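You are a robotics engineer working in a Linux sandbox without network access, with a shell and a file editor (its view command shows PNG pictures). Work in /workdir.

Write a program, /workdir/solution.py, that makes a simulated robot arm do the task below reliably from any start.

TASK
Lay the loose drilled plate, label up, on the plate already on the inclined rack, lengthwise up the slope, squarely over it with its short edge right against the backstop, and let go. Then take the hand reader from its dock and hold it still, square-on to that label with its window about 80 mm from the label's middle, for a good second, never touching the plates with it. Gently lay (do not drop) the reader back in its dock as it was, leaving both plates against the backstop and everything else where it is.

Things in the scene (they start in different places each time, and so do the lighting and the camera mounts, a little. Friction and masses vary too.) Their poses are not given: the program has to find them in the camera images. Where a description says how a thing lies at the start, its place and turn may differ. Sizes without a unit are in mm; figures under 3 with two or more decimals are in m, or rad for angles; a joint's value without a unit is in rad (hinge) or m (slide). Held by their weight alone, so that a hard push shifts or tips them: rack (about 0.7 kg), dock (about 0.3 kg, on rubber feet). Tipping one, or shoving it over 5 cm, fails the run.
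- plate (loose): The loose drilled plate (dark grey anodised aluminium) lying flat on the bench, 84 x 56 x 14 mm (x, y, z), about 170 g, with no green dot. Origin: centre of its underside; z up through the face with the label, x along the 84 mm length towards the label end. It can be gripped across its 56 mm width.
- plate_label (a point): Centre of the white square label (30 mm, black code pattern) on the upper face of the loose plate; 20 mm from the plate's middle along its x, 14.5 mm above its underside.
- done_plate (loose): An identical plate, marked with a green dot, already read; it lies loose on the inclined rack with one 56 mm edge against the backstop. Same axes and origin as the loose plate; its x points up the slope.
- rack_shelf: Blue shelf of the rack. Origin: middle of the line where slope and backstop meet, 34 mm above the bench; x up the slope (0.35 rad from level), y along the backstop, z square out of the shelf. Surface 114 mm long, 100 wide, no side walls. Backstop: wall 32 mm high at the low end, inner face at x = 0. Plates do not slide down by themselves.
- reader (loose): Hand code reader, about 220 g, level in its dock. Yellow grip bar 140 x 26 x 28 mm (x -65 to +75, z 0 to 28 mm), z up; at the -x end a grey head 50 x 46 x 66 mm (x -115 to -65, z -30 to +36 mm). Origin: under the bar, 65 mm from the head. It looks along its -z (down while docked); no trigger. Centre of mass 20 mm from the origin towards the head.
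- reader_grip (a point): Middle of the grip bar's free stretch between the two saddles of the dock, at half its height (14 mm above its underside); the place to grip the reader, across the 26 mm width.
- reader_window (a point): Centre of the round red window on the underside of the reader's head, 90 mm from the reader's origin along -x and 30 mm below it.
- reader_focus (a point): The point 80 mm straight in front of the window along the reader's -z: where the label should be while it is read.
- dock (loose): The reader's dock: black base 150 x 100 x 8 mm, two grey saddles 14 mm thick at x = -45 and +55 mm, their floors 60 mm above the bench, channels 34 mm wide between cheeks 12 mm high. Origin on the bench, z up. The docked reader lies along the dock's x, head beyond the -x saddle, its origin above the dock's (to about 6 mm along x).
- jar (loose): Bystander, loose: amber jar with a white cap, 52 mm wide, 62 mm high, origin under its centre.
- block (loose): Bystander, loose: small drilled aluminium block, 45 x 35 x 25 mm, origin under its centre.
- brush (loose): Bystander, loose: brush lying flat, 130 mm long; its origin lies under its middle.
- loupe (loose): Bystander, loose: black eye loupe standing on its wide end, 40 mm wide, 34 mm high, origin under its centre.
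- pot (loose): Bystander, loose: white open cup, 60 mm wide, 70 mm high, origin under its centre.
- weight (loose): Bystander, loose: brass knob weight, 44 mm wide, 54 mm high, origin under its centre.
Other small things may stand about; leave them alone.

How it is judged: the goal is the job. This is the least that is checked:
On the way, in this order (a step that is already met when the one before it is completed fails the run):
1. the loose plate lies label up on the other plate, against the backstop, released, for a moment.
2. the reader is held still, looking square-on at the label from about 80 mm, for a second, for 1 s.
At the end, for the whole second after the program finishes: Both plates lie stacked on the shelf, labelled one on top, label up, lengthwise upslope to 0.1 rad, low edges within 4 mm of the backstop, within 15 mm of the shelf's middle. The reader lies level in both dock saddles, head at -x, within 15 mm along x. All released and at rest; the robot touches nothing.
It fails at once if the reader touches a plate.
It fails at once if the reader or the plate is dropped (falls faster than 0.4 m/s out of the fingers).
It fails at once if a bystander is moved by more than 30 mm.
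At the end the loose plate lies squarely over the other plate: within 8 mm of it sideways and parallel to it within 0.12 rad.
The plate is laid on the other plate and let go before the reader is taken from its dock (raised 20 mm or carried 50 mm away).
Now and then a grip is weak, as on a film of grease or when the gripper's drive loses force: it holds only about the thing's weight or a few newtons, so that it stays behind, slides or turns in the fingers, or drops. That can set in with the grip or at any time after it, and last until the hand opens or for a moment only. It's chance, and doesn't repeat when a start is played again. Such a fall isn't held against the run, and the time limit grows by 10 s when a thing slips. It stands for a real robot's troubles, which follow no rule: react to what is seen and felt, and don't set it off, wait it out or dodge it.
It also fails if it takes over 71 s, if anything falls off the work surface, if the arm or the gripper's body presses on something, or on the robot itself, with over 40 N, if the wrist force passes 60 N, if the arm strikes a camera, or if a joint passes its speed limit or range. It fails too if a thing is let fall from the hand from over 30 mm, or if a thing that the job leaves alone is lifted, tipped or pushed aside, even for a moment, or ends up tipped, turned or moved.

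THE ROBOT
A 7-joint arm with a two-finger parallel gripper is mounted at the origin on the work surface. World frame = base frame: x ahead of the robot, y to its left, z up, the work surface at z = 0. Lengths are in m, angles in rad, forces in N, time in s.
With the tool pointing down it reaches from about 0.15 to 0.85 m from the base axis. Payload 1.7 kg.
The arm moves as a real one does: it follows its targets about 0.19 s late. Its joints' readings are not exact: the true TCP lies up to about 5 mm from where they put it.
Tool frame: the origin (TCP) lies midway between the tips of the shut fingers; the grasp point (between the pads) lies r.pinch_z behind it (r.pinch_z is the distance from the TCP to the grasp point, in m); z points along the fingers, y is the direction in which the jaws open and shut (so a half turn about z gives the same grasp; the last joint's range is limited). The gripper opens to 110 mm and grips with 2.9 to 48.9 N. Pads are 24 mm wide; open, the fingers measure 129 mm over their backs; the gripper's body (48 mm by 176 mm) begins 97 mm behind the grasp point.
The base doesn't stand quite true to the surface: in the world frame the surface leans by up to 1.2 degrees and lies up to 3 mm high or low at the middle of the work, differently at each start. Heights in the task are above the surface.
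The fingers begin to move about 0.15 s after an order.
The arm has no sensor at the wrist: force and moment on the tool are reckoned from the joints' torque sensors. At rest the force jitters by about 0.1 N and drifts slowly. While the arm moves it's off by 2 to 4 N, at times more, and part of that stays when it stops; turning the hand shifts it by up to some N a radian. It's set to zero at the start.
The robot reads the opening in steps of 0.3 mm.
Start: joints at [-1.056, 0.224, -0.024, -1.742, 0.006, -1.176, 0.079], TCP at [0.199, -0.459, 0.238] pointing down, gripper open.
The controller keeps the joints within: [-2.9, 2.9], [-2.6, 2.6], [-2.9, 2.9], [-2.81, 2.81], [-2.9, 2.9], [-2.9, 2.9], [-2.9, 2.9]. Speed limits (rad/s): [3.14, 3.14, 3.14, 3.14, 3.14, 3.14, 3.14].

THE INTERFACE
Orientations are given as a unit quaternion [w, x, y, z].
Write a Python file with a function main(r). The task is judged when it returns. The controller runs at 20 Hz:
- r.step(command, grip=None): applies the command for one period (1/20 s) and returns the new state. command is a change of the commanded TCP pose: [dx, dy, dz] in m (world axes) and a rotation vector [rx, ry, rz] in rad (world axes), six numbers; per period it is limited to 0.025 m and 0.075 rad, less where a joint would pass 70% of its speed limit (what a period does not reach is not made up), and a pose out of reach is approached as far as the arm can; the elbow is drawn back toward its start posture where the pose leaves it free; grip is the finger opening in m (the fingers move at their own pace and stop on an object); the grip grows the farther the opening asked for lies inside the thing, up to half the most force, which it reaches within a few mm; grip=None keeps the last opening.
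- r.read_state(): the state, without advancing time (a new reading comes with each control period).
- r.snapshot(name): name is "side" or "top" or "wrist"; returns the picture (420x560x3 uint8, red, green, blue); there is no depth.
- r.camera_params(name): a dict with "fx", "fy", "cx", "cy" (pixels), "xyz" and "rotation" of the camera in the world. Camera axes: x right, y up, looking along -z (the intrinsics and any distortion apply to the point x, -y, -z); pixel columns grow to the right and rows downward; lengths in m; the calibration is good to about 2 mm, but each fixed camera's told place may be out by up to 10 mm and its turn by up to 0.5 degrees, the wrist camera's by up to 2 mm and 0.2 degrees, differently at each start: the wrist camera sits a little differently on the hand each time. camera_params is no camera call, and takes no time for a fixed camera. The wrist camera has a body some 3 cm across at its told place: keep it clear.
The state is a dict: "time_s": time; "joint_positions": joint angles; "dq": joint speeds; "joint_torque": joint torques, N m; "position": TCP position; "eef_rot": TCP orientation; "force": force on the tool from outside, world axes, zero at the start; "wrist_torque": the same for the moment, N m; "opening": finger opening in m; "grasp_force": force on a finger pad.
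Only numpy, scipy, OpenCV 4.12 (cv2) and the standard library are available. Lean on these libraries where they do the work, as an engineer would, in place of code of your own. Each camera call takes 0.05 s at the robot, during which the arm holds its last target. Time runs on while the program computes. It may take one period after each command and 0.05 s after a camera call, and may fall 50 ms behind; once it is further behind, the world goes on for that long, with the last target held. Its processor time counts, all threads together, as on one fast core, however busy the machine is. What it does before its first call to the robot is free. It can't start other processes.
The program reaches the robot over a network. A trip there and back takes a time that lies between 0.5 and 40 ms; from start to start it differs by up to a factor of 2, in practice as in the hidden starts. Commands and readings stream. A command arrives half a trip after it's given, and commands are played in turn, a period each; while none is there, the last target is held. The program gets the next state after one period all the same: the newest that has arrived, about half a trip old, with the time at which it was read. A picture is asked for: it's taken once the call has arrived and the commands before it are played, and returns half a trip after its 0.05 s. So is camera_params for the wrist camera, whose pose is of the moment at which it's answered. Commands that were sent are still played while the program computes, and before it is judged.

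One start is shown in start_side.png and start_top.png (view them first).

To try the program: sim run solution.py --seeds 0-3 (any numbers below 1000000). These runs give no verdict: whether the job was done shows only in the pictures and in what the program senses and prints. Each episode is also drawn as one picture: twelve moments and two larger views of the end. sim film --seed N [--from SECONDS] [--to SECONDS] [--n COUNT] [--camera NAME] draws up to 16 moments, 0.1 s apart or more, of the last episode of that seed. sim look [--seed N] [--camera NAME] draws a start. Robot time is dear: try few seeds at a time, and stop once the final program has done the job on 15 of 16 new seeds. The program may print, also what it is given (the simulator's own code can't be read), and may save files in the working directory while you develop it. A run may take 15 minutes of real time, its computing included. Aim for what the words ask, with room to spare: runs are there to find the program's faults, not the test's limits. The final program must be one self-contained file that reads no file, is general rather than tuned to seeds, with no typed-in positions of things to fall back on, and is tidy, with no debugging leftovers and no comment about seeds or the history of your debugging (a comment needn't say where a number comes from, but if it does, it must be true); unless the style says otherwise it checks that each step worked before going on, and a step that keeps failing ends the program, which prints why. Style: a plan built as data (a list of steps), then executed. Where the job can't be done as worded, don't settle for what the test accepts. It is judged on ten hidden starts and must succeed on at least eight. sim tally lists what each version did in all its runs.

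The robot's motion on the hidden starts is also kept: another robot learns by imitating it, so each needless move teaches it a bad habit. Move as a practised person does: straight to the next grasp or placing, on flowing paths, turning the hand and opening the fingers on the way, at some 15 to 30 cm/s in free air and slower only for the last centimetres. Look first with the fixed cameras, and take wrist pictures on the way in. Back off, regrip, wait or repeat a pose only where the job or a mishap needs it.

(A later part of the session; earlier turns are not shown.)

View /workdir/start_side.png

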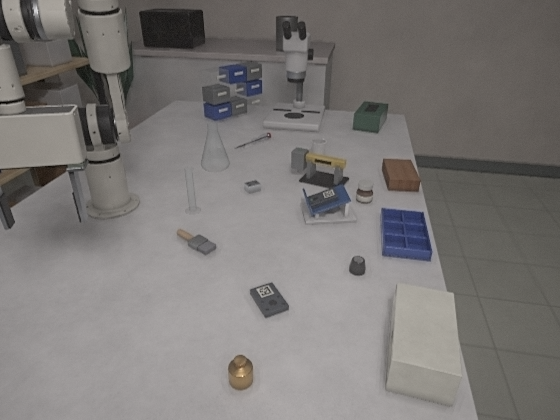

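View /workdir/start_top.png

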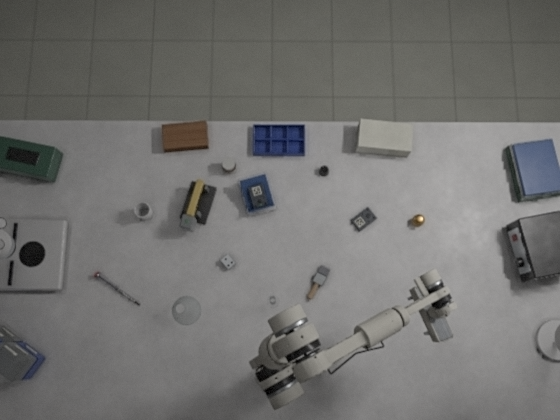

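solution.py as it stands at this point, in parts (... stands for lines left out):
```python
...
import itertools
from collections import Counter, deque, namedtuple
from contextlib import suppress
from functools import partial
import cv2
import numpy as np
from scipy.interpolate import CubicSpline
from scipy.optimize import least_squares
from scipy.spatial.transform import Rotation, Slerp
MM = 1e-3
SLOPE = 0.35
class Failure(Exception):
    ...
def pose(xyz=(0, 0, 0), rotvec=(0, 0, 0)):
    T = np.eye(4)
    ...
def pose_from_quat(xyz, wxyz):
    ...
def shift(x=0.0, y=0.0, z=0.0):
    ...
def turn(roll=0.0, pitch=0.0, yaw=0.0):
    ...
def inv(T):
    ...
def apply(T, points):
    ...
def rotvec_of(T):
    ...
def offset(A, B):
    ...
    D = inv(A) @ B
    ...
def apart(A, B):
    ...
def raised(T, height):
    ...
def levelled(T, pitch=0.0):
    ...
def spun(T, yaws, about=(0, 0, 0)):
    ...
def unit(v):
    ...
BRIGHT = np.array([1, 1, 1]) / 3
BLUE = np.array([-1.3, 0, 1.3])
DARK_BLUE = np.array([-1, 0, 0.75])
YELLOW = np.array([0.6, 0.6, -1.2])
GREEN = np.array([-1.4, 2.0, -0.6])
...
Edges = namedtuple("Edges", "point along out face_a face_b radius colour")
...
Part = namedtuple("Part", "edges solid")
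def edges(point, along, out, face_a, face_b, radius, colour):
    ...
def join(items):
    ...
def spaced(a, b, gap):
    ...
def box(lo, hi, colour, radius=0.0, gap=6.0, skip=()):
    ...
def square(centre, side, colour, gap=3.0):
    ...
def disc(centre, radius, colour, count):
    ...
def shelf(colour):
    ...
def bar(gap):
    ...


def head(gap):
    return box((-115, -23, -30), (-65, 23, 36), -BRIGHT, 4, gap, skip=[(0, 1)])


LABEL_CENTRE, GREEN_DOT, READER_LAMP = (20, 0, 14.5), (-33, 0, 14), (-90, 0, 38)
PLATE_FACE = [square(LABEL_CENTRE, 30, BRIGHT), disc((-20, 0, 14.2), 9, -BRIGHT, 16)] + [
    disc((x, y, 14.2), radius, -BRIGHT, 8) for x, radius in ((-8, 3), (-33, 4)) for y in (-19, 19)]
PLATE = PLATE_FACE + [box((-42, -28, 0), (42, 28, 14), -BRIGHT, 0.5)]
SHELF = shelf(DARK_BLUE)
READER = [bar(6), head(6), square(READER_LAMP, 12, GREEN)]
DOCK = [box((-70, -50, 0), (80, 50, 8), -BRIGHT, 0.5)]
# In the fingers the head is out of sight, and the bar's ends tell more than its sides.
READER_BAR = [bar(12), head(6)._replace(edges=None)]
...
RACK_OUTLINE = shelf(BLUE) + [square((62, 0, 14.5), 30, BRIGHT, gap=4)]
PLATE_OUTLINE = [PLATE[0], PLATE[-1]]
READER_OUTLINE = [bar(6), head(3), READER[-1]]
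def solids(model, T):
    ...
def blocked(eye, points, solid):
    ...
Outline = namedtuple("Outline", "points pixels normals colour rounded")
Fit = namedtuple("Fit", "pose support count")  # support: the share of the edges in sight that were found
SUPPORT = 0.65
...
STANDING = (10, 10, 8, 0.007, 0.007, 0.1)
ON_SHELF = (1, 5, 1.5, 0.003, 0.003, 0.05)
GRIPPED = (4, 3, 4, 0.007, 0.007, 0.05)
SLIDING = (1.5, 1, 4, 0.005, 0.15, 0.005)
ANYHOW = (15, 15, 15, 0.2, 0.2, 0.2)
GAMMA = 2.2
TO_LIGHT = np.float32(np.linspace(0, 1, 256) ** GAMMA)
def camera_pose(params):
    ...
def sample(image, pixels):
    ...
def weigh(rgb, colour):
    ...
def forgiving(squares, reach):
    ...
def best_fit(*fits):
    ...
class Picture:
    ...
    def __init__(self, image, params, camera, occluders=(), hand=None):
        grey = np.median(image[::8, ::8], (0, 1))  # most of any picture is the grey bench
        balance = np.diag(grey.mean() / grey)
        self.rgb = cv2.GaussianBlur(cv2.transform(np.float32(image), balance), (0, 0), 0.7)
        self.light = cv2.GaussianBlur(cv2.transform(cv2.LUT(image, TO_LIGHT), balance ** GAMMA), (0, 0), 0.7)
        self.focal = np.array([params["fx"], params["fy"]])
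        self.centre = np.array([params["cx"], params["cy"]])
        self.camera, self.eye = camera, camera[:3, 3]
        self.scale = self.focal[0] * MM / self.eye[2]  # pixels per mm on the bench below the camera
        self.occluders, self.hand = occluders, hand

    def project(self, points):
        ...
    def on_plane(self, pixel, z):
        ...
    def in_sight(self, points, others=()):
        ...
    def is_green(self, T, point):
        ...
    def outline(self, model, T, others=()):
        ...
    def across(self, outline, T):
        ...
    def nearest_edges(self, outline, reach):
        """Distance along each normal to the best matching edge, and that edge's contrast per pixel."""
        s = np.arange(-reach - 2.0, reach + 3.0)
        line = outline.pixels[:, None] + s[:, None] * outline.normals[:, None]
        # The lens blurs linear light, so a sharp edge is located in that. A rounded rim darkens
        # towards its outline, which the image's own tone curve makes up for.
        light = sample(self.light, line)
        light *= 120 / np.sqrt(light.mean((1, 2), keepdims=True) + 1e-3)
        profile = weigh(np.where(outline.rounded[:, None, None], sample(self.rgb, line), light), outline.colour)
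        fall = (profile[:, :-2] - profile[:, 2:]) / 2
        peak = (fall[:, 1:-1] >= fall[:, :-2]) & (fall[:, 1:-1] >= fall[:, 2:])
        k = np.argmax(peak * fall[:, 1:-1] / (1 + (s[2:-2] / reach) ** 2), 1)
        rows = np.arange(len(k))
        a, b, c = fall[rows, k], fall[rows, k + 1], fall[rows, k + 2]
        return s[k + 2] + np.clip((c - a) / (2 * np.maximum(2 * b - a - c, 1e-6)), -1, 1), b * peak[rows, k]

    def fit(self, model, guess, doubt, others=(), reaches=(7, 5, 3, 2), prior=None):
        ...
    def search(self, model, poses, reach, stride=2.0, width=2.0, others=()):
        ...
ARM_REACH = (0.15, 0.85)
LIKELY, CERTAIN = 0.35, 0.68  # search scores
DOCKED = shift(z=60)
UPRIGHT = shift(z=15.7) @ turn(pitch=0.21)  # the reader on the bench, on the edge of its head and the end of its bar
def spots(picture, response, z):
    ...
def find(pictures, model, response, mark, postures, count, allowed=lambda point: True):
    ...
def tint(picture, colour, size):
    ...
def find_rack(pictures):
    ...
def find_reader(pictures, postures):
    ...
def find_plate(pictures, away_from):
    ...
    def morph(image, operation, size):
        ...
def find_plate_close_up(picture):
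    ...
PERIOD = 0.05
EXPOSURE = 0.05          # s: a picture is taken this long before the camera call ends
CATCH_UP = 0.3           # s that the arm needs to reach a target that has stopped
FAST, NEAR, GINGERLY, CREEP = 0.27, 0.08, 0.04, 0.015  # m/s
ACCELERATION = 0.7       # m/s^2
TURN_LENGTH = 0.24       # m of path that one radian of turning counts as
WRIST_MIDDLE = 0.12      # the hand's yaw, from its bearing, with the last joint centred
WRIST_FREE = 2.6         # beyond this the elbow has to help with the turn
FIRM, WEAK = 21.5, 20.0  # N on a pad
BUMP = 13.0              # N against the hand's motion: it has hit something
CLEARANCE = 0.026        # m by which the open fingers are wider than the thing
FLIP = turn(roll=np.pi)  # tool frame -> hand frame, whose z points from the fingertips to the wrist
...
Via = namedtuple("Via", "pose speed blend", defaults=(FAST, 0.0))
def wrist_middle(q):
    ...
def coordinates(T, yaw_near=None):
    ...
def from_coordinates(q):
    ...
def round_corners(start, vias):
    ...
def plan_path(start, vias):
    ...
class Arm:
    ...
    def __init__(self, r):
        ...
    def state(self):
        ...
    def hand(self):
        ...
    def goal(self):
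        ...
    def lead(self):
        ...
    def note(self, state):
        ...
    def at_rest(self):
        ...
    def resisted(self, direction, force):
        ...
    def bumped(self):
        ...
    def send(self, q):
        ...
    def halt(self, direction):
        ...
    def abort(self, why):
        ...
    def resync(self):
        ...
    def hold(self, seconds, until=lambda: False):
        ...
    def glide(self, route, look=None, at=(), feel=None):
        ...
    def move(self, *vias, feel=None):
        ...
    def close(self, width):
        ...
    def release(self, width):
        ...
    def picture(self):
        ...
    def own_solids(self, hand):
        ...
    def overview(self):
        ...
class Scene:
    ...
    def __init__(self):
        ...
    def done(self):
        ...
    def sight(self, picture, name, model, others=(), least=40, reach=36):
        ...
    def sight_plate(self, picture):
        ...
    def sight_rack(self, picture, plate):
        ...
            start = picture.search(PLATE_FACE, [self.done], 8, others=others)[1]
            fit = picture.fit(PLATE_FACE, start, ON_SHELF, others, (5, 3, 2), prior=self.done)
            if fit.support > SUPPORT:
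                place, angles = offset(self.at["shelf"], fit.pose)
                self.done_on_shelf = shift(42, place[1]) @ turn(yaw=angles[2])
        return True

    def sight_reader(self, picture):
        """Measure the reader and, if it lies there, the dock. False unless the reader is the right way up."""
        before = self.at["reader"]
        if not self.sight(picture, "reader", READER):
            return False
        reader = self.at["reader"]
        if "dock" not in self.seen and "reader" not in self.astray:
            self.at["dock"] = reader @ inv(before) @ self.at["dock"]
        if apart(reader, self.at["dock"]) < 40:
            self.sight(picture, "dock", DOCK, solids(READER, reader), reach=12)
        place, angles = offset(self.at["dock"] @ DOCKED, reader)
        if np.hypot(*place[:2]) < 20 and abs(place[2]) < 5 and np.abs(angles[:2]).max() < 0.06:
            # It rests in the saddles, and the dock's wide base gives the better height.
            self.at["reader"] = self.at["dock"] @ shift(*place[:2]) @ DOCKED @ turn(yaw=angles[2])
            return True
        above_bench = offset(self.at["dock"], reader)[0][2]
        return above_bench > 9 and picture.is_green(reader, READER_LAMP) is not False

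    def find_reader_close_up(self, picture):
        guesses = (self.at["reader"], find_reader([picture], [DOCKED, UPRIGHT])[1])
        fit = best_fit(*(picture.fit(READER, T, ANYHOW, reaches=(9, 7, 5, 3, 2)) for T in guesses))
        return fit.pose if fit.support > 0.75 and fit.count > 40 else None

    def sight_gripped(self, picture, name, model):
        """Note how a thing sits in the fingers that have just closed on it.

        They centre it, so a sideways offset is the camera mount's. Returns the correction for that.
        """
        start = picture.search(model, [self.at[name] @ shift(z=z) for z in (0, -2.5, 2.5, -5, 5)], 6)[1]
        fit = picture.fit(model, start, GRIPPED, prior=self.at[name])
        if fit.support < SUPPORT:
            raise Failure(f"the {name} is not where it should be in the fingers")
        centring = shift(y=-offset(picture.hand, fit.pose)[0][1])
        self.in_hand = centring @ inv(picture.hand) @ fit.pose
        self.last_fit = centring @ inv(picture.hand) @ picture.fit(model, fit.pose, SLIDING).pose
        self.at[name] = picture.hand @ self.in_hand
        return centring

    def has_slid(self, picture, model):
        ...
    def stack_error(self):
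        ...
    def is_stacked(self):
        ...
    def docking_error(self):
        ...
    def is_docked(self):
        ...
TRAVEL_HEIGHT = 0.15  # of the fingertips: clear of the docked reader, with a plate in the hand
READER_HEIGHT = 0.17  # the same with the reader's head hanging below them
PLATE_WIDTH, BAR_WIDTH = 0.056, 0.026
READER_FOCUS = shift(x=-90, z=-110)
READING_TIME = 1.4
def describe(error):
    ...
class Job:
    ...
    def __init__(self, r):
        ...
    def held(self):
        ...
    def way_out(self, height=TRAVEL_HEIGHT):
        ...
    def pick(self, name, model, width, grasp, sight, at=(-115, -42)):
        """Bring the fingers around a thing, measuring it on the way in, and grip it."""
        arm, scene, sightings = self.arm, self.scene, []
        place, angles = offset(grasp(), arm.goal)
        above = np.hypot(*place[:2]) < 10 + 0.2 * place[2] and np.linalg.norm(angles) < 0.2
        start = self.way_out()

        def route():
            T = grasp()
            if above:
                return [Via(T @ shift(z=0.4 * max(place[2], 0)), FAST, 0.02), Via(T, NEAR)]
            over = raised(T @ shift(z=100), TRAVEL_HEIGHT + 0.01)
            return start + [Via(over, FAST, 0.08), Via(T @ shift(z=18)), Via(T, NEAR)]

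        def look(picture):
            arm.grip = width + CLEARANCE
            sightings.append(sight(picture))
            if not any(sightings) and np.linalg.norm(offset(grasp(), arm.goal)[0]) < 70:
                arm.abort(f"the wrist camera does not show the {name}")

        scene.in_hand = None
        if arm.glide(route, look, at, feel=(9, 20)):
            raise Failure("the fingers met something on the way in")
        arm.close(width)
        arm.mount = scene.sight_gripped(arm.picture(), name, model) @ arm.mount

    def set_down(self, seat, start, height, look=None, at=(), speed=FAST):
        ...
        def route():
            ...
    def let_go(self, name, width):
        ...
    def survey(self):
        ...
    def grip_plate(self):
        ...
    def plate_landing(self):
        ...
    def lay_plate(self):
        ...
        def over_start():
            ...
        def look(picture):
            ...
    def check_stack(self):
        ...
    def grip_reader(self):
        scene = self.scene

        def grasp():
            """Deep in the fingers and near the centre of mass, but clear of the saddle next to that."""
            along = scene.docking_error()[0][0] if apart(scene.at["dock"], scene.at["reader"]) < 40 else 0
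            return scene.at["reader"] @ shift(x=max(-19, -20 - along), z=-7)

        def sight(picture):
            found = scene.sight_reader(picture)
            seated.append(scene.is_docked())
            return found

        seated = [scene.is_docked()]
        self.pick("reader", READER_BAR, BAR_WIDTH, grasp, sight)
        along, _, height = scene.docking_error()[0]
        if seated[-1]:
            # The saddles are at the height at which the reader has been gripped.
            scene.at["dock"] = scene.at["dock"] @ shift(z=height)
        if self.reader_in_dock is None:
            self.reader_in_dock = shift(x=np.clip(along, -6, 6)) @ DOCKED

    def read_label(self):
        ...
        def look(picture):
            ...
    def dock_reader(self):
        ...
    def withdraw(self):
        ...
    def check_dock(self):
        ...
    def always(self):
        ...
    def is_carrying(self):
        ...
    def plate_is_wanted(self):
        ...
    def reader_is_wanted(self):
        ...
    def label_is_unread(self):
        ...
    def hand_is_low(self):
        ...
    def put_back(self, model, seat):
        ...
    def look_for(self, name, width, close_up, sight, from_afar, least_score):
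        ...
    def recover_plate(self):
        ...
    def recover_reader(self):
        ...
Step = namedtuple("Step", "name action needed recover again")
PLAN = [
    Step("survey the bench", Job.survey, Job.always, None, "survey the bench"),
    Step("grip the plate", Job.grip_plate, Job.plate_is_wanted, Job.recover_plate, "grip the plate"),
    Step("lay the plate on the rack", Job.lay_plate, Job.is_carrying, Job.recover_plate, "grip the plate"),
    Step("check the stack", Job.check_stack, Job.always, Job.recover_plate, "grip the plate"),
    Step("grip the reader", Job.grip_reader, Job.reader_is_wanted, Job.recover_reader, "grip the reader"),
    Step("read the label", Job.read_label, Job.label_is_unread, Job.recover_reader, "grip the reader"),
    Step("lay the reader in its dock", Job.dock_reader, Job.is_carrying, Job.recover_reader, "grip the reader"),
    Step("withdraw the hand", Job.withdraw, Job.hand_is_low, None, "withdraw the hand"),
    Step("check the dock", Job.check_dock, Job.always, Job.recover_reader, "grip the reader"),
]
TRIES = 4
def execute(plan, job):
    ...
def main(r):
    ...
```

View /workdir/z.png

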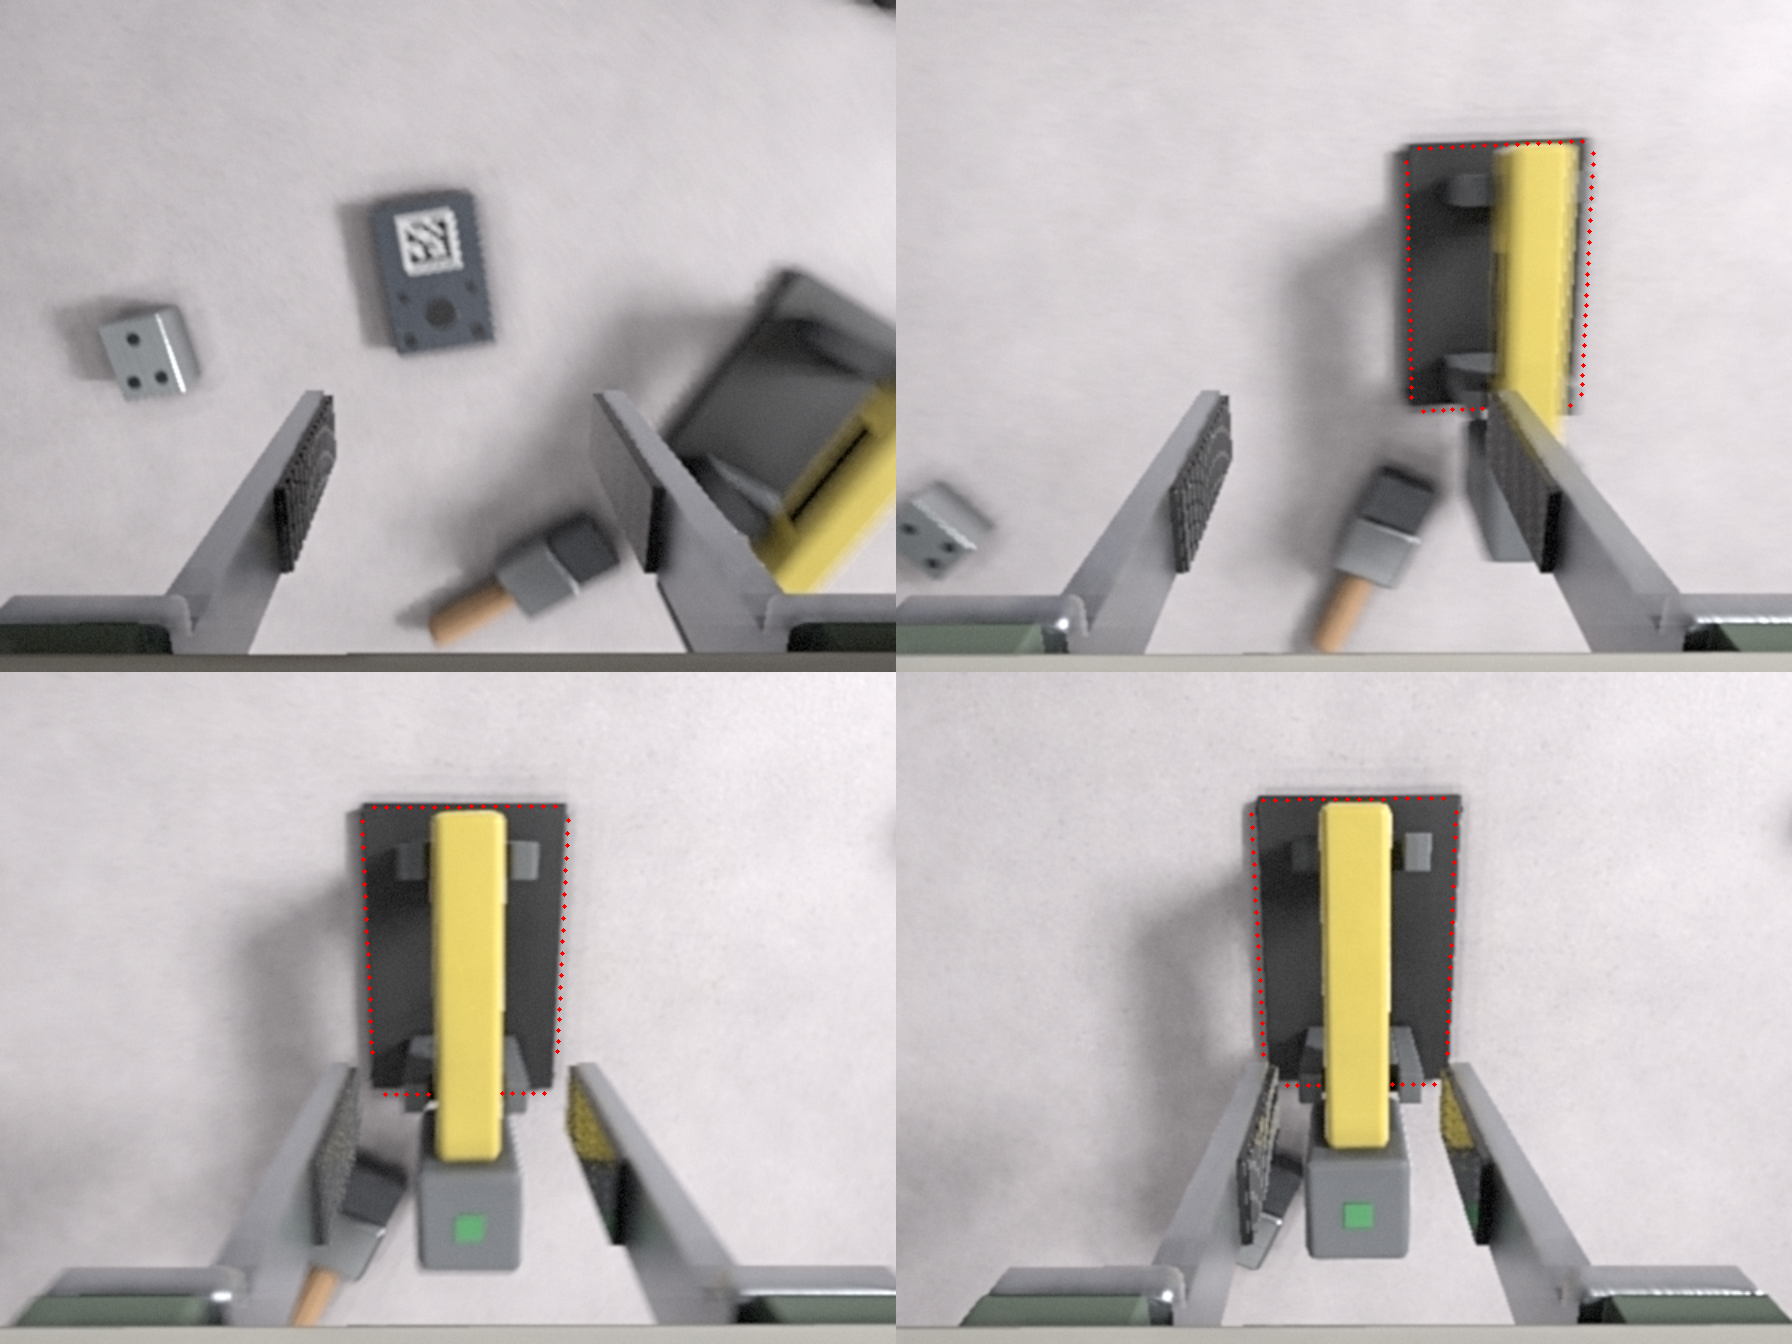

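```bash
cd /workdir && cat > a8.py <<'E'
import pickle,sys,glob,numpy as np,cv2
from solution import *
out=[]
seen=set()
for k in sorted(glob.glob('data/r_*.pkl'),key=lambda k:-__import__('os').path.getmtime(k)):
    key=k[7:-4].split('_')[0]
    if key in seen: continue
    d=pickle.load(open(k,'rb'))
    if 'cams' not in d or len(d['cams'])!=len(d['pics']) or len(d['cams'][0])!=3: continue
    seen.add(key)
    try: P=[Picture(p[1],*c) for p,c in zip(d['pics'],d['cams'])]
    except Exception as e: print(k,e); continue
    sc,R=find_reader(P[:2],[DOCKED]); n=0
    for i,p in enumerate(P):
        st=d['pics'][i][2]
        if d['pics'][i][0]!='wrist' or st['opening']<.045 or apart(pose(st['position']),R)>75 or st['grasp_force']>3: continue
        if len(p.outline(READER,R).points)<40: continue
        s=p.search(READER,spun(R,np.linspace(-.1,.1,5)),36,3)[1]
        f=p.fit(READER,s,STANDING,prior=R)
        if f.support>.65 and abs(f.pose[2,3]-.06)<.02 and n<4:
            out.append((key,i,d['pics'][i][1],d['cams'][i],f.pose,np.abs(st['dq']).max())); n+=1
print(len(seen),len(out)); pickle.dump(out,open('data/dockset.pkl','wb'))
E
python3 a8.py
cat > a9.py <<'E'
import pickle,sys,numpy as np,cv2,importlib
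S=importlib.import_module(sys.argv[1])
np.set_printoptions(precision=1,suppress=True,linewidth=200)
rows={};allv=[]
for key,i,im,cam,R,dq in pickle.load(open('data/dockset.pkl','rb')):
    p=S.Picture(im,*cam); sc=S.Scene(); sc.top_error=np.eye(4); sc.at={'reader':R,'dock':R@S.inv(S.DOCKED)}
    R=p.fit(S.READER,R,S.STANDING).pose
    ok=sc.sight(p,'dock',S.DOCK,S.solids(S.READER,R),reach=12)
    o,a=S.offset(sc.at['dock']@S.DOCKED,R)
    rows.setdefault(key,[]).append('%s%s'%('' if ok else 'X',o)); 
    if ok: allv.append(np.r_[o,a[2]*100])
for k,v in rows.items(): print(k.ljust(7),*[x.ljust(22) for x in v])
allv=np.array(allv); print(len(allv),allv.mean(0),allv.std(0),np.abs(allv).max(0))
E
python3 a9.py solution
```

```text
30 85
78860   [ -1.  -10.7 -20.6]    [-2.2 -1.2  1.1]       [-2.2  2.   1.3]       [-2.5  2.   0.3]      
147927  [ 2.9 -2.   1.9]       [ 1.4 -0.5  2.7]      
125894  [ 4.1 -1.4  1.2]       [ 4.3 -2.1  1.8]       [ 5.  -2.   1.3]      
125299  [ 3.5 -0.2  0.2]       [3.6 0.8 1. ]          [ 4. -2.  1.]         
100982  [ 1.1 -1.2 -1.7]       [ 1.8 -1.9  0.5]       [2.3 0.5 0.8]         
101993  [-0.6  1.3 -0.2]       [0.  1.5 1.2]          [-0.3 -0.9  1.3]      
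75851   [ 2.   0.7 -1.3]       [2.2 0.1 0.7]          [ 2.4 -0.4  0.9]      
97338   [-2.4  0.3 -0.7]       [-2.5 -0.1  1.1]       [-4.6 -0.8  0.7]      
119570  [ 0.3 -2.2  1.2]       [-0.1 -2.   1.1]       [ 0.1 -0.7  0.9]      
113662  [-2.2 -0.3  0.7]       [-1.4 -0.6  1.4]      
83911   [-2.1 -1.7 -1. ]       [-0.1 -2.   2.4]      
103945  [-5.3  0.6  3.4]       [-3.   1.3  2.5]       [-6.2 -0.2  2.6]      
156103  [ 4.6 -0.3  0.2]       [ 4.5 -0.6  0.7]      
92137   [ 1.4 -2.8 -3.1]       [1.1 1.  0.7]          [ 2.3 -2.6 -0.3]      
154447  X[-0.   0.1 -0.1]      [ 2.1 -0.1  2.1]       [2.2 0.8 1.1]         
76481   X[0.8 0.2 1.6]         [-9.3 -0.3  1.7]      
170289  [ 4.4 -3.1  0.6]       [ 4.  -3.4  3. ]       [ 4.2 -0.7  3. ]      
145691  [-4.   0.8  2.2]       [-0.9  1.2 -1.8]       [1.9 0.7 1.9]          [ 2.6 -0.7  1.6]      
150710  [2.7 0.1 0.4]          [2.7 0.2 0.8]          [ 3.2 -1.4  1.3]      
97518   [ 0.6 -1.2  0.7]       [0.9 0.6 0.3]         
130347  [ 2.1 -0.3  1.2]       [-0.5 -0.2  0. ]      
131095  [ 1.8 -0.3  0.4]       [ 2.3 -0.   0.2]      
87003   [ 1.5 -0.6 -0.3]       [ 2.2 -1.1 -0.6]      
77903   [ 3.4 -0.3 -1.3]       [ 3.1 -1.2  0.6]       [ 3.4  0.4 -3.1]       [ 2.8  0.3 -3.3]      
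169728  [ 5.4 -1.5  1.7]       [ 5.8 -1.3  1.5]       [ 6.1  0.5 -0.4]      
109327  [ 3.2 -2.   1.6]       [2.2 1.9 2.4]          [ 4.6 -1.3 -1.3]       [ 4.6 -1.2 -0.7]      
128913  [ 5.9 -1.6 -0.6]       [ 5.9 -1.6  0.6]       X[ 0.  -0.  -0.4]     
114740  [-1.2 -1.1 -0.8]       [ 2.1 -1.3  2.3]       [ 2.7 -0.5 -2.9]      
137301  [ 0.5 -2.1 -3.2]       [ 1.7 -0.7  2.4]       [-3.5 -0.3 -0.8]      
125114  [ 1.8 -1.8 -0.5]       [ 1.2 -2.7  1.1]       [ 1.9 -2.8 -1.4]      
82 [ 1.3 -0.8  0.3 -0.1] [2.9 1.6 2.8 1.2] [ 9.3 10.7 20.6  2.6]
```

```bash
cd /workdir && python3 - <<'E'
s=open('solution.py').read()
a="        k = np.argmax(peak * fall[:, 1:-1] / (1 + (s[2:-2] / reach) ** 2), 1)\n"
for name,e in (('v1',1.0),('v2',1.5),('v3',2.0)):
    b=f"""        level = np.where((outline.colour < 0).all(1)[:, None], light.mean(2)[:, 2:-2] + 2, 1) ** {e}
        k = np.argmax(peak * (fall[:, 1:-1] > 0.25 * fall.max(1, keepdims=True) * 0.5) * fall[:, 1:-1] / level / (1 + (s[2:-2] / reach) ** 2), 1)
"""
    open(name+'.py','w').write(s.replace(a,b))
E
for v in v1 v2 v3; do python3 a9.py $v | (if [ $v = v2 ]; then cat; else sed -n '1p;$p'; fi); done
```

```text
78860   X[0.  0.  0.1]         [-2.2 -1.2  1.1]       [-2.2  2.   1.3]       [-2.5  2.   0.3]      
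80 [ 1.4 -0.6  0.6 -0.2] [2.9 1.2 1.4 1.2] [9.3 3.4 3.4 2.4]
78860   X[0.  0.  0.1]         [-2.2 -1.2  1.1]       [-2.2  2.   1.4]       [-2.5  2.   0.3]      
147927  [ 2.9 -2.   1.9]       [ 3.5 -0.5  2.8]      
125894  [ 4.1 -1.4  1.2]       [ 4.3 -2.1  1.8]       [ 5.  -2.   1.3]      
125299  [ 3.5 -0.2  0.1]       [3.6 0.8 1. ]          [ 4. -2.  1.]         
100982  [ 1.1 -1.2 -1.6]       [ 1.8 -1.9  0.5]       [2.3 0.5 0.8]         
101993  [-0.6  1.3 -0.2]       [0.  1.5 1.2]          [-0.3 -0.9  1.3]      
75851   [ 2.   0.6 -1.1]       [2.2 0.1 0.7]          [ 2.4 -0.4  0.9]      
97338   [-2.4  0.3 -0.6]       [-2.5 -0.1  1.2]       [-4.5 -0.7  0.6]      
119570  [ 0.3 -2.2  1.2]       [-0.1 -2.   1.1]       [ 0.1 -0.7  0.9]      
113662  [-2.2 -0.3  0.7]       [-1.4 -0.6  1.5]      
83911   [-1.9 -1.7 -0.8]       [-0.1 -2.   2.4]      
103945  [-4.3  0.7  3.5]       [-3.   1.3  2.5]       [-6.1 -0.2  2.5]      
156103  [ 4.6 -0.3  0.1]       [ 4.5 -0.6  0.7]      
92137   X[0.  0.1 0.2]         [1.1 1.  0.7]          [ 2.2 -2.7 -0.1]      
154447  X[-0.   0.1 -0.1]      [ 2.1 -0.2  2.1]       [2.2 0.7 1.2]         
76481   X[0.8 0.2 1.6]         [-9.3 -0.3  1.7]      
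170289  [ 4.4 -3.4  1.1]       [ 4.  -3.4  3. ]       [ 4.2 -0.7  3. ]      
145691  [-4.   0.8  2.2]       [-0.9  1.2 -1.8]       [1.9 0.7 1.9]          [ 2.6 -0.7  1.6]      
150710  [2.8 0.1 0.5]          [2.7 0.2 0.8]          [ 3.2 -1.4  1.3]      
97518   [ 0.6 -1.2  0.7]       [0.9 0.6 0.3]         
130347  [ 2.2 -0.3  1.2]       [ 3.3 -0.1  0.6]      
131095  [ 1.8 -0.3  0.4]       [ 2.3 -0.   0.2]      
87003   [ 1.5 -0.6 -0.3]       [ 2.2 -1.1 -0.6]      
77903   [ 3.4 -0.3 -1.3]       [ 3.1 -1.2  0.6]       [ 3.3  0.4 -2.9]       [ 2.7  0.3 -3.2]      
169728  [ 5.4 -1.4  1.7]       [ 5.8 -1.3  1.5]       [ 6.1  0.5 -0.4]      
109327  [ 3.2 -2.   1.6]       [2.2 1.9 2.4]          [ 4.6 -1.3 -1.3]       [ 4.6 -1.2 -0.7]      
128913  [ 5.9 -1.6 -0.5]       [ 5.9 -1.6  0.6]       X[ 0.  -0.  -0.4]     
114740  [ 1.4 -1.1  0.5]       [ 2.1 -1.3  2.3]       [ 2.7 -0.5 -2.9]      
137301  [ 0.5 -2.1 -3.2]       [ 1.6 -0.7  2.4]       [-3.5 -0.3 -0.8]      
125114  [ 1.7 -1.9 -0.5]       [ 1.2 -2.7  1.1]       [ 1.9 -2.8 -1.4]      
80 [ 1.4 -0.6  0.6 -0.2] [2.9 1.2 1.4 1.2] [9.3 3.4 3.5 2.4]
78860   X[0.  0.  0.1]         [-2.2 -1.2  1.1]       [-2.2  2.   1.4]       [-2.5  2.   0.3]      
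80 [ 1.4 -0.6  0.6 -0.2] [2.9 1.2 1.4 1.2] [9.3 3.6 3.5 2.4]
```

```bash
cd /workdir && cat > a10.py <<'E'
import pickle,sys,numpy as np,cv2
import solution as S
t=[]
D=pickle.load(open('data/dockset.pkl','rb'))
for want,n in (('170289',1),('170289',2),('125114',1),('125114',2),('119570',1),('125299',2)):
    key,i,im,cam,R,dq=[x for x in D if x[0]==want][n]
    p=S.Picture(im,*cam); sc=S.Scene(); sc.top_error=np.eye(4); sc.at={'reader':R,'dock':R@S.inv(S.DOCKED)}
    sc.sight(p,'dock',S.DOCK,S.solids(S.READER,R),reach=12)
    c=p.project(R[:3,3]); x0,y0=int(c[0])-85,max(int(c[1])-130,0)
    v=cv2.resize((255*(im[y0:y0+220,x0:x0+170]/255.)**.7).astype(np.uint8),None,fx=3.6,fy=3.6,interpolation=cv2.INTER_CUBIC)
    for m,T in ((S.DOCK,sc.at['dock']),(S.READER,R)):
        for x in p.outline(m,T).pixels: cv2.circle(v,tuple(np.int32((x-(x0,y0)+.5)*3.6)),1,(255,0,0),-1)
    t.append(v)
cv2.imwrite('z.png',np.vstack([np.hstack(t[:3]),np.hstack(t[3:])])[...,::-1])
E
python3 a10.py
```

View /workdir/z.png

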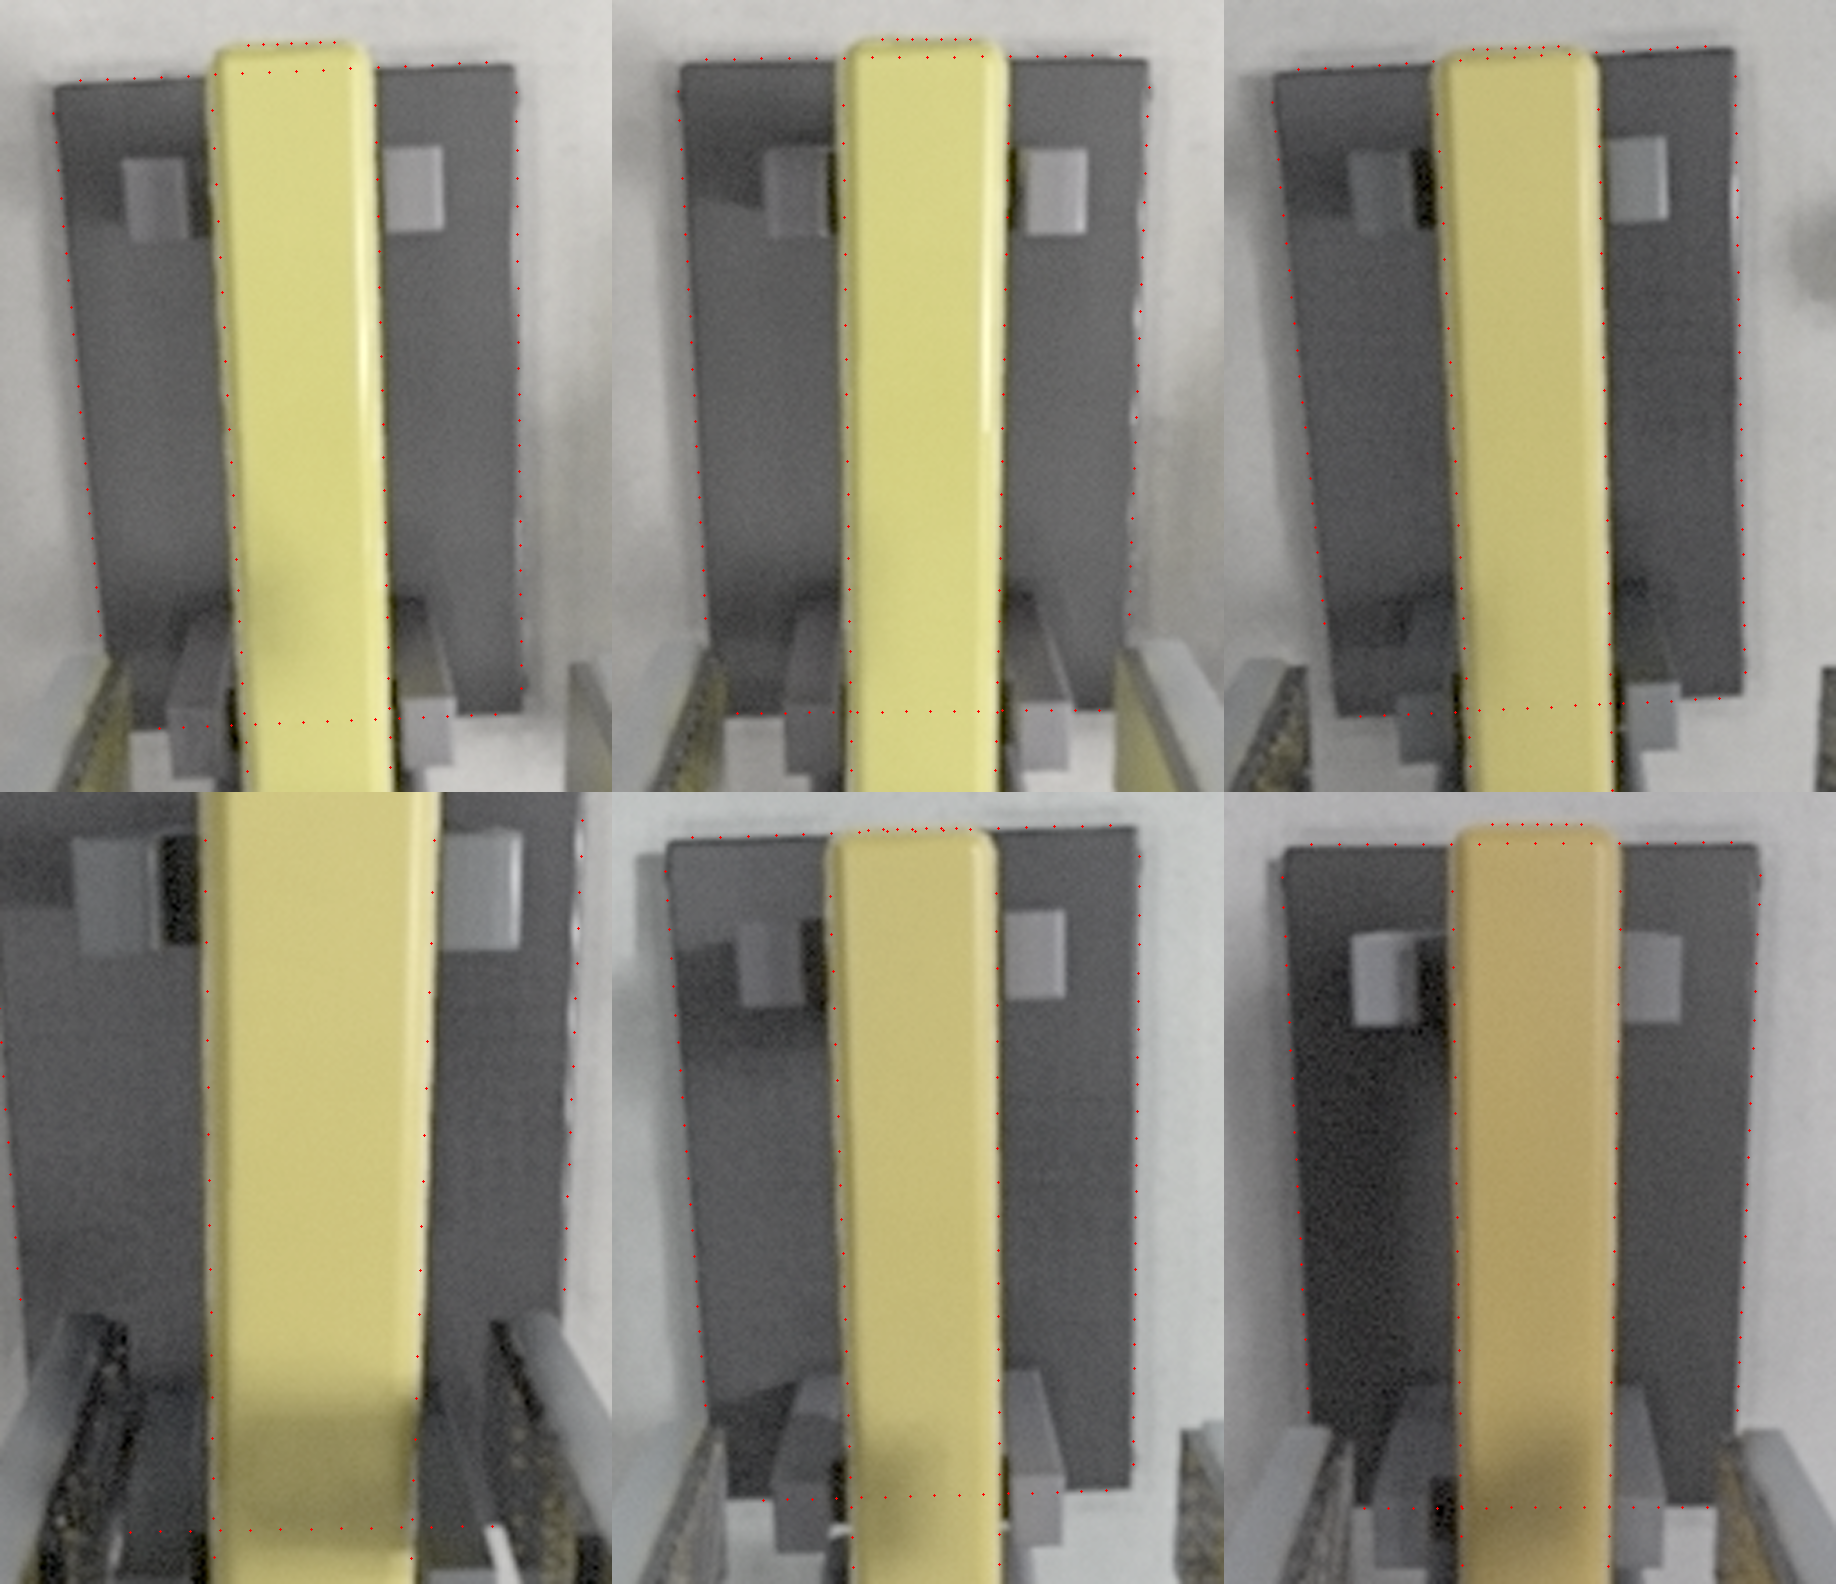

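```bash
cd /workdir && cp solution.py before.py && python3 - <<'E'
s=open('solution.py').read()
def rep(a,b):
    global s
    assert s.count(a)==1,(a,s.count(a)); s=s.replace(a,b)
rep("""        k = np.argmax(peak * fall[:, 1:-1] / (1 + (s[2:-2] / reach) ** 2), 1)
""","""        # Beside a dark thing the edge of its shadow makes the larger step, but the smaller ratio.
        level = np.where(outline.colour.max(1, keepdims=True) < 0, light[:, 2:-2].mean(2) + 6, 1)
        k = np.argmax(peak * fall[:, 1:-1] / level / (1 + (s[2:-2] / reach) ** 2), 1)
""")
rep("""        self.camera, self.eye = camera, camera[:3, 3]
        self.scale = self.focal[0] * MM / self.eye[2]  # pixels per mm on the bench below the camera
        self.occluders, self.hand = occluders, hand
""","""        self.camera, self.occluders, self.hand = camera, occluders, hand
        self.scale = self.focal[0] * MM / self.eye[2]  # pixels per mm on the bench below the camera

    @property
    def eye(self):
        return self.camera[:3, 3]
""")
rep('''    def sight_reader(self, picture):
''','''    def sight_dock(self, picture):
        """Measure the dock's base. A shadow that passes for its edge betrays itself by a wrong height."""
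        guess = self.at["dock"]
        self.sight(picture, "dock", DOCK, solids(READER, self.at["reader"]), reach=12)
        if abs(offset(guess, self.at["dock"])[0][2]) > 7:
            self.at["dock"] = guess

    def sight_reader(self, picture):
''')
rep('''        if "dock" not in self.seen and "reader" not in self.astray:
''','''        if "reader" not in self.astray:
''')
rep('''            self.sight(picture, "dock", DOCK, solids(READER, reader), reach=12)
''','''            self.sight_dock(picture)
''')
rep('''        They centre it, so a sideways offset is the camera mount's. Returns the correction for that.
''','''        They centre it, so a sideways offset is the camera's error, and the picture's camera is put right.
''')
rep('''        centring = shift(y=-offset(picture.hand, fit.pose)[0][1])
        self.in_hand = centring @ inv(picture.hand) @ fit.pose
        self.last_fit = centring @ inv(picture.hand) @ picture.fit(model, fit.pose, SLIDING).pose
        self.at[name] = picture.hand @ self.in_hand
        return centring
''','''        centring = picture.hand @ shift(y=-offset(picture.hand, fit.pose)[0][1]) @ inv(picture.hand)
        picture.camera, self.at[name] = centring @ picture.camera, centring @ fit.pose
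        self.in_hand = inv(picture.hand) @ self.at[name]
        self.last_fit = inv(picture.hand) @ picture.fit(model, self.at[name], SLIDING).pose
''')
rep('''        """Bring the fingers around a thing, measuring it on the way in, and grip it."""
''','''        """Bring the fingers around a thing, measuring it on the way in, and grip it. Returns a picture of that."""
''')
rep('''        arm.mount = scene.sight_gripped(arm.picture(), name, model) @ arm.mount
''','''        gripped = arm.picture()
        scene.sight_gripped(gripped, name, model)
        arm.mount = inv(gripped.hand) @ gripped.camera
        return gripped
''')
rep('''        self.pick("reader", READER_BAR, BAR_WIDTH, grasp, sight)
        along, _, height = scene.docking_error()[0]
        if seated[-1]:
            # The saddles are at the height at which the reader has been gripped.
            scene.at["dock"] = scene.at["dock"] @ shift(z=height)
        if self.reader_in_dock is None:
            self.reader_in_dock = shift(x=np.clip(along, -6, 6)) @ DOCKED
''','''        gripped = self.pick("reader", READER_BAR, BAR_WIDTH, grasp, sight)
        if seated[-1]:
            # The hand is at rest, so this is the best view of the dock; the saddles are at the reader's height.
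            scene.sight_dock(gripped)
            scene.at["dock"] = scene.at["dock"] @ shift(z=scene.docking_error()[0][2])
        if self.reader_in_dock is None:
            # It will go back where it is now, only a little farther from the nearer cheeks.
            along, sideways, _ = scene.docking_error()[0]
            self.reader_in_dock = shift(np.clip(along, -6, 6), sideways - np.clip(sideways, -2.5, 2.5)) @ DOCKED
''')
open('solution.py','w').write(s)
E
python3 a9.py solution | sed -n '1,3p;$p'
cat > a11.py <<'E'
import pickle,sys,glob,os,numpy as np
import solution as A, before as B
np.set_printoptions(precision=1,suppress=True,linewidth=200)
seen=set(); res=[]
for k in sorted(glob.glob('data/r_*.pkl'),key=lambda k:-os.path.getmtime(k)):
    key=k[7:-4].split('_')[0]
    d=pickle.load(open(k,'rb'))
    if key in seen or 'cams' not in d or len(d['cams'])!=len(d['pics']) or len(d['cams'][0])!=3: continue
    seen.add(key)
    T=B.find_plate_close_up(B.Picture(d['pics'][3][1],*d['cams'][3]))
    if T is None: continue
    T=B.levelled(T); row=[]
    for i,m in ((2,'PLATE'),(3,'PLATE'),(4,'PLATE_FACE'),(5,'PLATE_FACE')):
        f=[]
        for S in (B,A):
            p=S.Picture(d['pics'][i][1],*d['cams'][i]); M=getattr(S,m)
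            f.append(p.fit(M,p.search(M,[T],8)[1],S.STANDING,prior=T))
        if i<5: row.append('%.2f>%.2f %s'%(f[0].support,f[1].support,A.offset(f[0].pose,f[1].pose)[0]))
    # dock at the grip
    out=''
    P=[(i,p) for i,p in enumerate(d['pics']) if p[0]=='wrist' and abs(p[2]['opening']-.026)<.002]
    R=[x[4] for x in pickle.load(open('data/dockset.pkl','rb')) if x[0]==key and P and x[1]<P[0][0]]
    if R:
        i=P[0][0]; p=A.Picture(d['pics'][i][1],*d['cams'][i],A.pose_from_quat(P[0][1][2]['position'],P[0][1][2]['eef_rot'])@A.FLIP)
        sc=A.Scene(); sc.top_error=np.eye(4); sc.seen={'dock'}; sc.at={'reader':R[-1],'dock':R[-1]@A.inv(A.DOCKED)}
        j=[x[1] for x in pickle.load(open('data/dockset.pkl','rb')) if x[0]==key and x[1]<i][-1]
        sc.sight_dock(A.Picture(d['pics'][j][1],*d['cams'][j])); a=sc.docking_error()
        try:
            sc.sight_gripped(p,'reader',A.READER_BAR); b=sc.docking_error(); g=sc.at['dock']; sc.sight_dock(p); c=sc.docking_error()
            out='%s %s %s %s yaw %.3f %.3f'%(a[0],b[0],c[0],'X' if g is sc.at['dock'] else '',b[1][2],c[1][2])
        except A.Failure as e: out=str(e)
    print(key.ljust(7),*[r.ljust(28) for r in row],out)
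E
python3 a11.py
```

```text
78860   X[0.  0.  0.1]         [-2.2 -1.2  1.1]       [-2.2  2.   1.3]       [-2.5  2.   0.3]      
147927  [ 2.9 -2.   1.9]       [ 3.5 -0.5  2.8]      
125894  [ 4.1 -1.4  1.2]       [ 4.3 -2.1  1.8]       [ 5.  -2.   1.3]      
80 [ 1.4 -0.6  0.6 -0.2] [2.9 1.2 1.4 1.2] [9.3 3.4 3.4 2.4]
78860   0.59>0.61 [ 0.   0.1 -0.8]   0.84>0.84 [0.  0.  0.1]      0.95>0.95 [0. 0. 0.]         [-2.3 -1.1  0.5] [-2.7 -1.3  3.9] [-2.5 -2.3  1.9]  yaw 0.016 0.016
147927  0.98>0.98 [-0. -0. -0.]      0.98>0.98 [-0. -0. -0.]      0.98>0.98 [0. 0. 0.]         [ 2.8 -2.   1.9] [ 2.9 -2.4  2.9] [ 2.4 -2.1  2.7]  yaw 0.000 -0.001
125894  0.98>0.98 [-0. -0. -0.]      0.97>0.97 [-0. -0. -0.]      0.92>0.92 [0. 0. 0.]         [ 4.2 -2.   1.8] [ 4.1 -2.3  4.3] [ 4.8 -3.1  2.5]  yaw 0.012 0.015
125299  0.94>0.94 [ 0. -0.  0.]      0.98>0.98 [-0. -0. -0.]      0.97>0.97 [-0.  0. -0.]      [3.6 0.8 1. ] [4.  0.4 4. ] [ 3.8 -0.7  1.6]  yaw -0.003 -0.004
100982  0.90>0.90 [ 0.  0. -0.]      0.92>0.92 [0. 0. 0.]         0.97>0.97 [-0.  0. -0.]      [ 1.8 -1.8  0.3] [ 2.  -2.3  2.2] [ 2.1 -1.6  1.2]  yaw 0.005 0.007
101993  0.85>0.85 [-0.  0. -0.]      0.92>0.92 [ 0. -0.  0.]      0.99>0.99 [0. 0. 0.]         [-0.1  1.5  0.7] [-0.3  1.1 -0.6] [0.2 0.8 0.9]  yaw -0.016 -0.017
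75851   0.89>0.89 [ 0.  0. -0.]      0.99>0.99 [ 0. -0.  0.]      0.95>0.95 [-0.  0. -0.]      [ 2.1  0.1 -0. ] [ 2.  -0.2  0.6] [ 2.5 -0.1  0.2]  yaw 0.014 0.014
97338   0.96>0.96 [ 0. -0.  0.]      0.95>0.95 [-0. -0. -0.]      0.91>0.91 [0. 0. 0.]         [-2.6 -0.   0.7] [-2.6 -0.3  1.7] [-1.7 -0.3  1.2]  yaw -0.018 -0.017
119570  0.85>0.85 [ 0.  0. -0.]      0.92>0.93 [ 0. -0.  0.]      0.93>0.93 [ 0. -0.  0.]      [-0.  -2.   1.4] [-0.3 -2.5  2.6] [ 0.2 -2.3  2.5]  yaw -0.005 -0.006
113662  0.98>0.98 [-0. -0. -0.]      0.92>0.92 [ 0. -0. -0.]      0.91>0.91 [-0. -0. -0.]      [-1.5 -0.6  1.4] [-1.7 -1.1  3.6] [-1.5 -2.2  1.9]  yaw 0.019 0.020
83911   0.91>0.91 [-0. -0.  0.]      0.96>0.96 [0. 0. 0.]         0.93>0.93 [-0. -0. -0.]      [-0.2 -2.   1.9] [-0.3 -2.2  2.5] [ 0.2 -2.1  2.3]  yaw -0.016 -0.017
103945  0.92>0.92 [-0. -0. -0.]      0.92>0.92 [0. 0. 0.]         0.97>0.97 [0. 0. 0.]         [-4.5  0.7  3.1] [-4.9  0.2  4.7] [-3.1  1.   3. ]  yaw -0.013 -0.015
156103  0.86>0.85 [-0. -0. -0.]      0.91>0.91 [-0. -0. -0.]      1.00>1.00 [ 0. -0.  0.]      [ 4.5 -0.6  0.8] [ 4.1 -0.9  3.5] [ 4.7 -2.2  1.9]  yaw -0.005 -0.004
92137   0.77>0.74 [ 0.   0.  -0.1]   0.85>0.84 [-0.1 -0.1 -1.1]   0.95>0.95 [ 0. -0.  0.]      [ 0.9  1.1 -0.3] [0.7 0.3 2.3] [ 1.7 -0.8  0.7]  yaw 0.031 0.032
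154447  0.68>0.68 [-0.1  0.1 -0.7]   0.72>0.72 [-0.1  0.  -0.9]   0.84>0.84 [0. 0. 0.]         [ 2.  -0.1  1.8] [ 2.3 -0.6  5.1] [2.2 0.6 2.9]  yaw 0.018 0.023
76481   0.86>0.86 [-0. -0. -0.]      0.97>0.97 [-0.  0. -0.]      0.95>0.95 [-0.  0. -0.]      [0. 0. 0.] [ 4.2 -1.3 11.1] [ 4.2 -1.3 11.1] X yaw 0.015 0.015
170289  0.88>0.88 [-0. -0. -0.]      0.96>0.96 [-0. -0.  0.]      0.93>0.93 [-0. -0. -0.]      [ 4.  -3.5  2.8] [ 3.8 -3.9  3.3] [ 4.4 -3.9  3.3]  yaw -0.005 -0.007
145691  0.95>0.95 [ 0. -0.  0.]      0.98>0.98 [-0. -0. -0.]      0.94>0.94 [ 0. -0. -0.]      [-4.   0.8  2.2] [-5.   0.4  4.8] [-4.4  1.   2.5]  yaw 0.014 0.015
150710  0.89>0.89 [ 0. -0.  0.]      0.95>0.95 [-0.  0.  0.]      0.95>0.95 [ 0. -0.  0.]      [2.8 0.2 1. ] [ 2.9 -0.2  2.6] [ 2.9 -0.6  2.3]  yaw 0.015 0.016
97518   0.87>0.87 [-0. -0. -0.]      0.92>0.92 [-0. -0.  0.]      0.86>0.86 [0. 0. 0.]         [-0.  -1.1 -0.6] [-0.4 -1.6  1.2] [ 0.2 -0.9 -0.2]  yaw -0.013 -0.013
130347  0.91>0.91 [-0.   0.  -0.1]   0.92>0.92 [0. 0. 0.]         0.95>0.95 [ 0.  0. -0.]      [ 1.9 -0.2  0.3] [ 1.5 -0.8  2.2] [ 2.3 -0.3  0.9]  yaw 0.014 0.014
131095  0.90>0.90 [-0. -0. -0.]      0.90>0.90 [0. 0. 0.]         0.94>0.94 [0. 0. 0.]         [ 1.7 -0.3  0.3] [ 1.7 -0.6  1.9] [ 1.8 -0.2  1.4]  yaw 0.014 0.015
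87003   0.90>0.89 [-0.  0. -0.]      0.90>0.90 [0. 0. 0.]         0.91>0.91 [-0. -0. -0.]      [ 1.4 -0.7 -0.6] [ 1.8 -1.1  1. ] [ 2.2 -1.   0.9]  yaw -0.020 -0.019
77903   0.96>0.96 [ 0. -0.  0.]      0.92>0.92 [ 0. -0.  0.]      0.95>0.95 [-0.  0.  0.]      the reader is not where it should be in the fingers
169728  0.88>0.88 [0. 0. 0.]         0.89>0.89 [-0.  0. -0.]      0.92>0.92 [-0. -0.  0.]      [ 5.7 -1.2  1.4] [ 5.8 -1.6  0.8] [ 5.6 -1.  -0.3]  yaw -0.013 -0.011
109327  0.83>0.83 [ 0. -0.  0.]      0.86>0.86 [-0.  0.  0.]      0.92>0.92 [-0.  0.  0.]      [ 3.1 -2.   1.3] [ 3.4 -1.9  0.5] [ 3.5 -2.5 -0.1]  yaw -0.004 -0.003
128913  0.89>0.88 [ 0. -0.  0.]      0.84>0.84 [ 0. -0.  0.]      0.93>0.93 [0. 0. 0.]         [ 5.8 -1.5  0.4] [ 6.  -1.7 -0.9] [ 6.1 -2.4 -2.2]  yaw 0.015 0.015
114740  0.86>0.86 [-0. -0. -0.]      0.89>0.89 [ 0.  0. -0.]      0.91>0.91 [0. 0. 0.]         [ 2.  -1.4  2. ] [ 1.8 -1.3 -0.6] [ 2.1 -1.4 -2.1]  yaw 0.005 0.005
137301  0.92>0.92 [-0.   0.  -0.1]   0.88>0.88 [ 0.  0. -0.]      0.92>0.92 [0. 0. 0.]         [ 1.6 -0.7  2.2] [ 1.7 -0.5  0.7] [ 1.6 -1.  -0.6]  yaw 0.013 0.012
```

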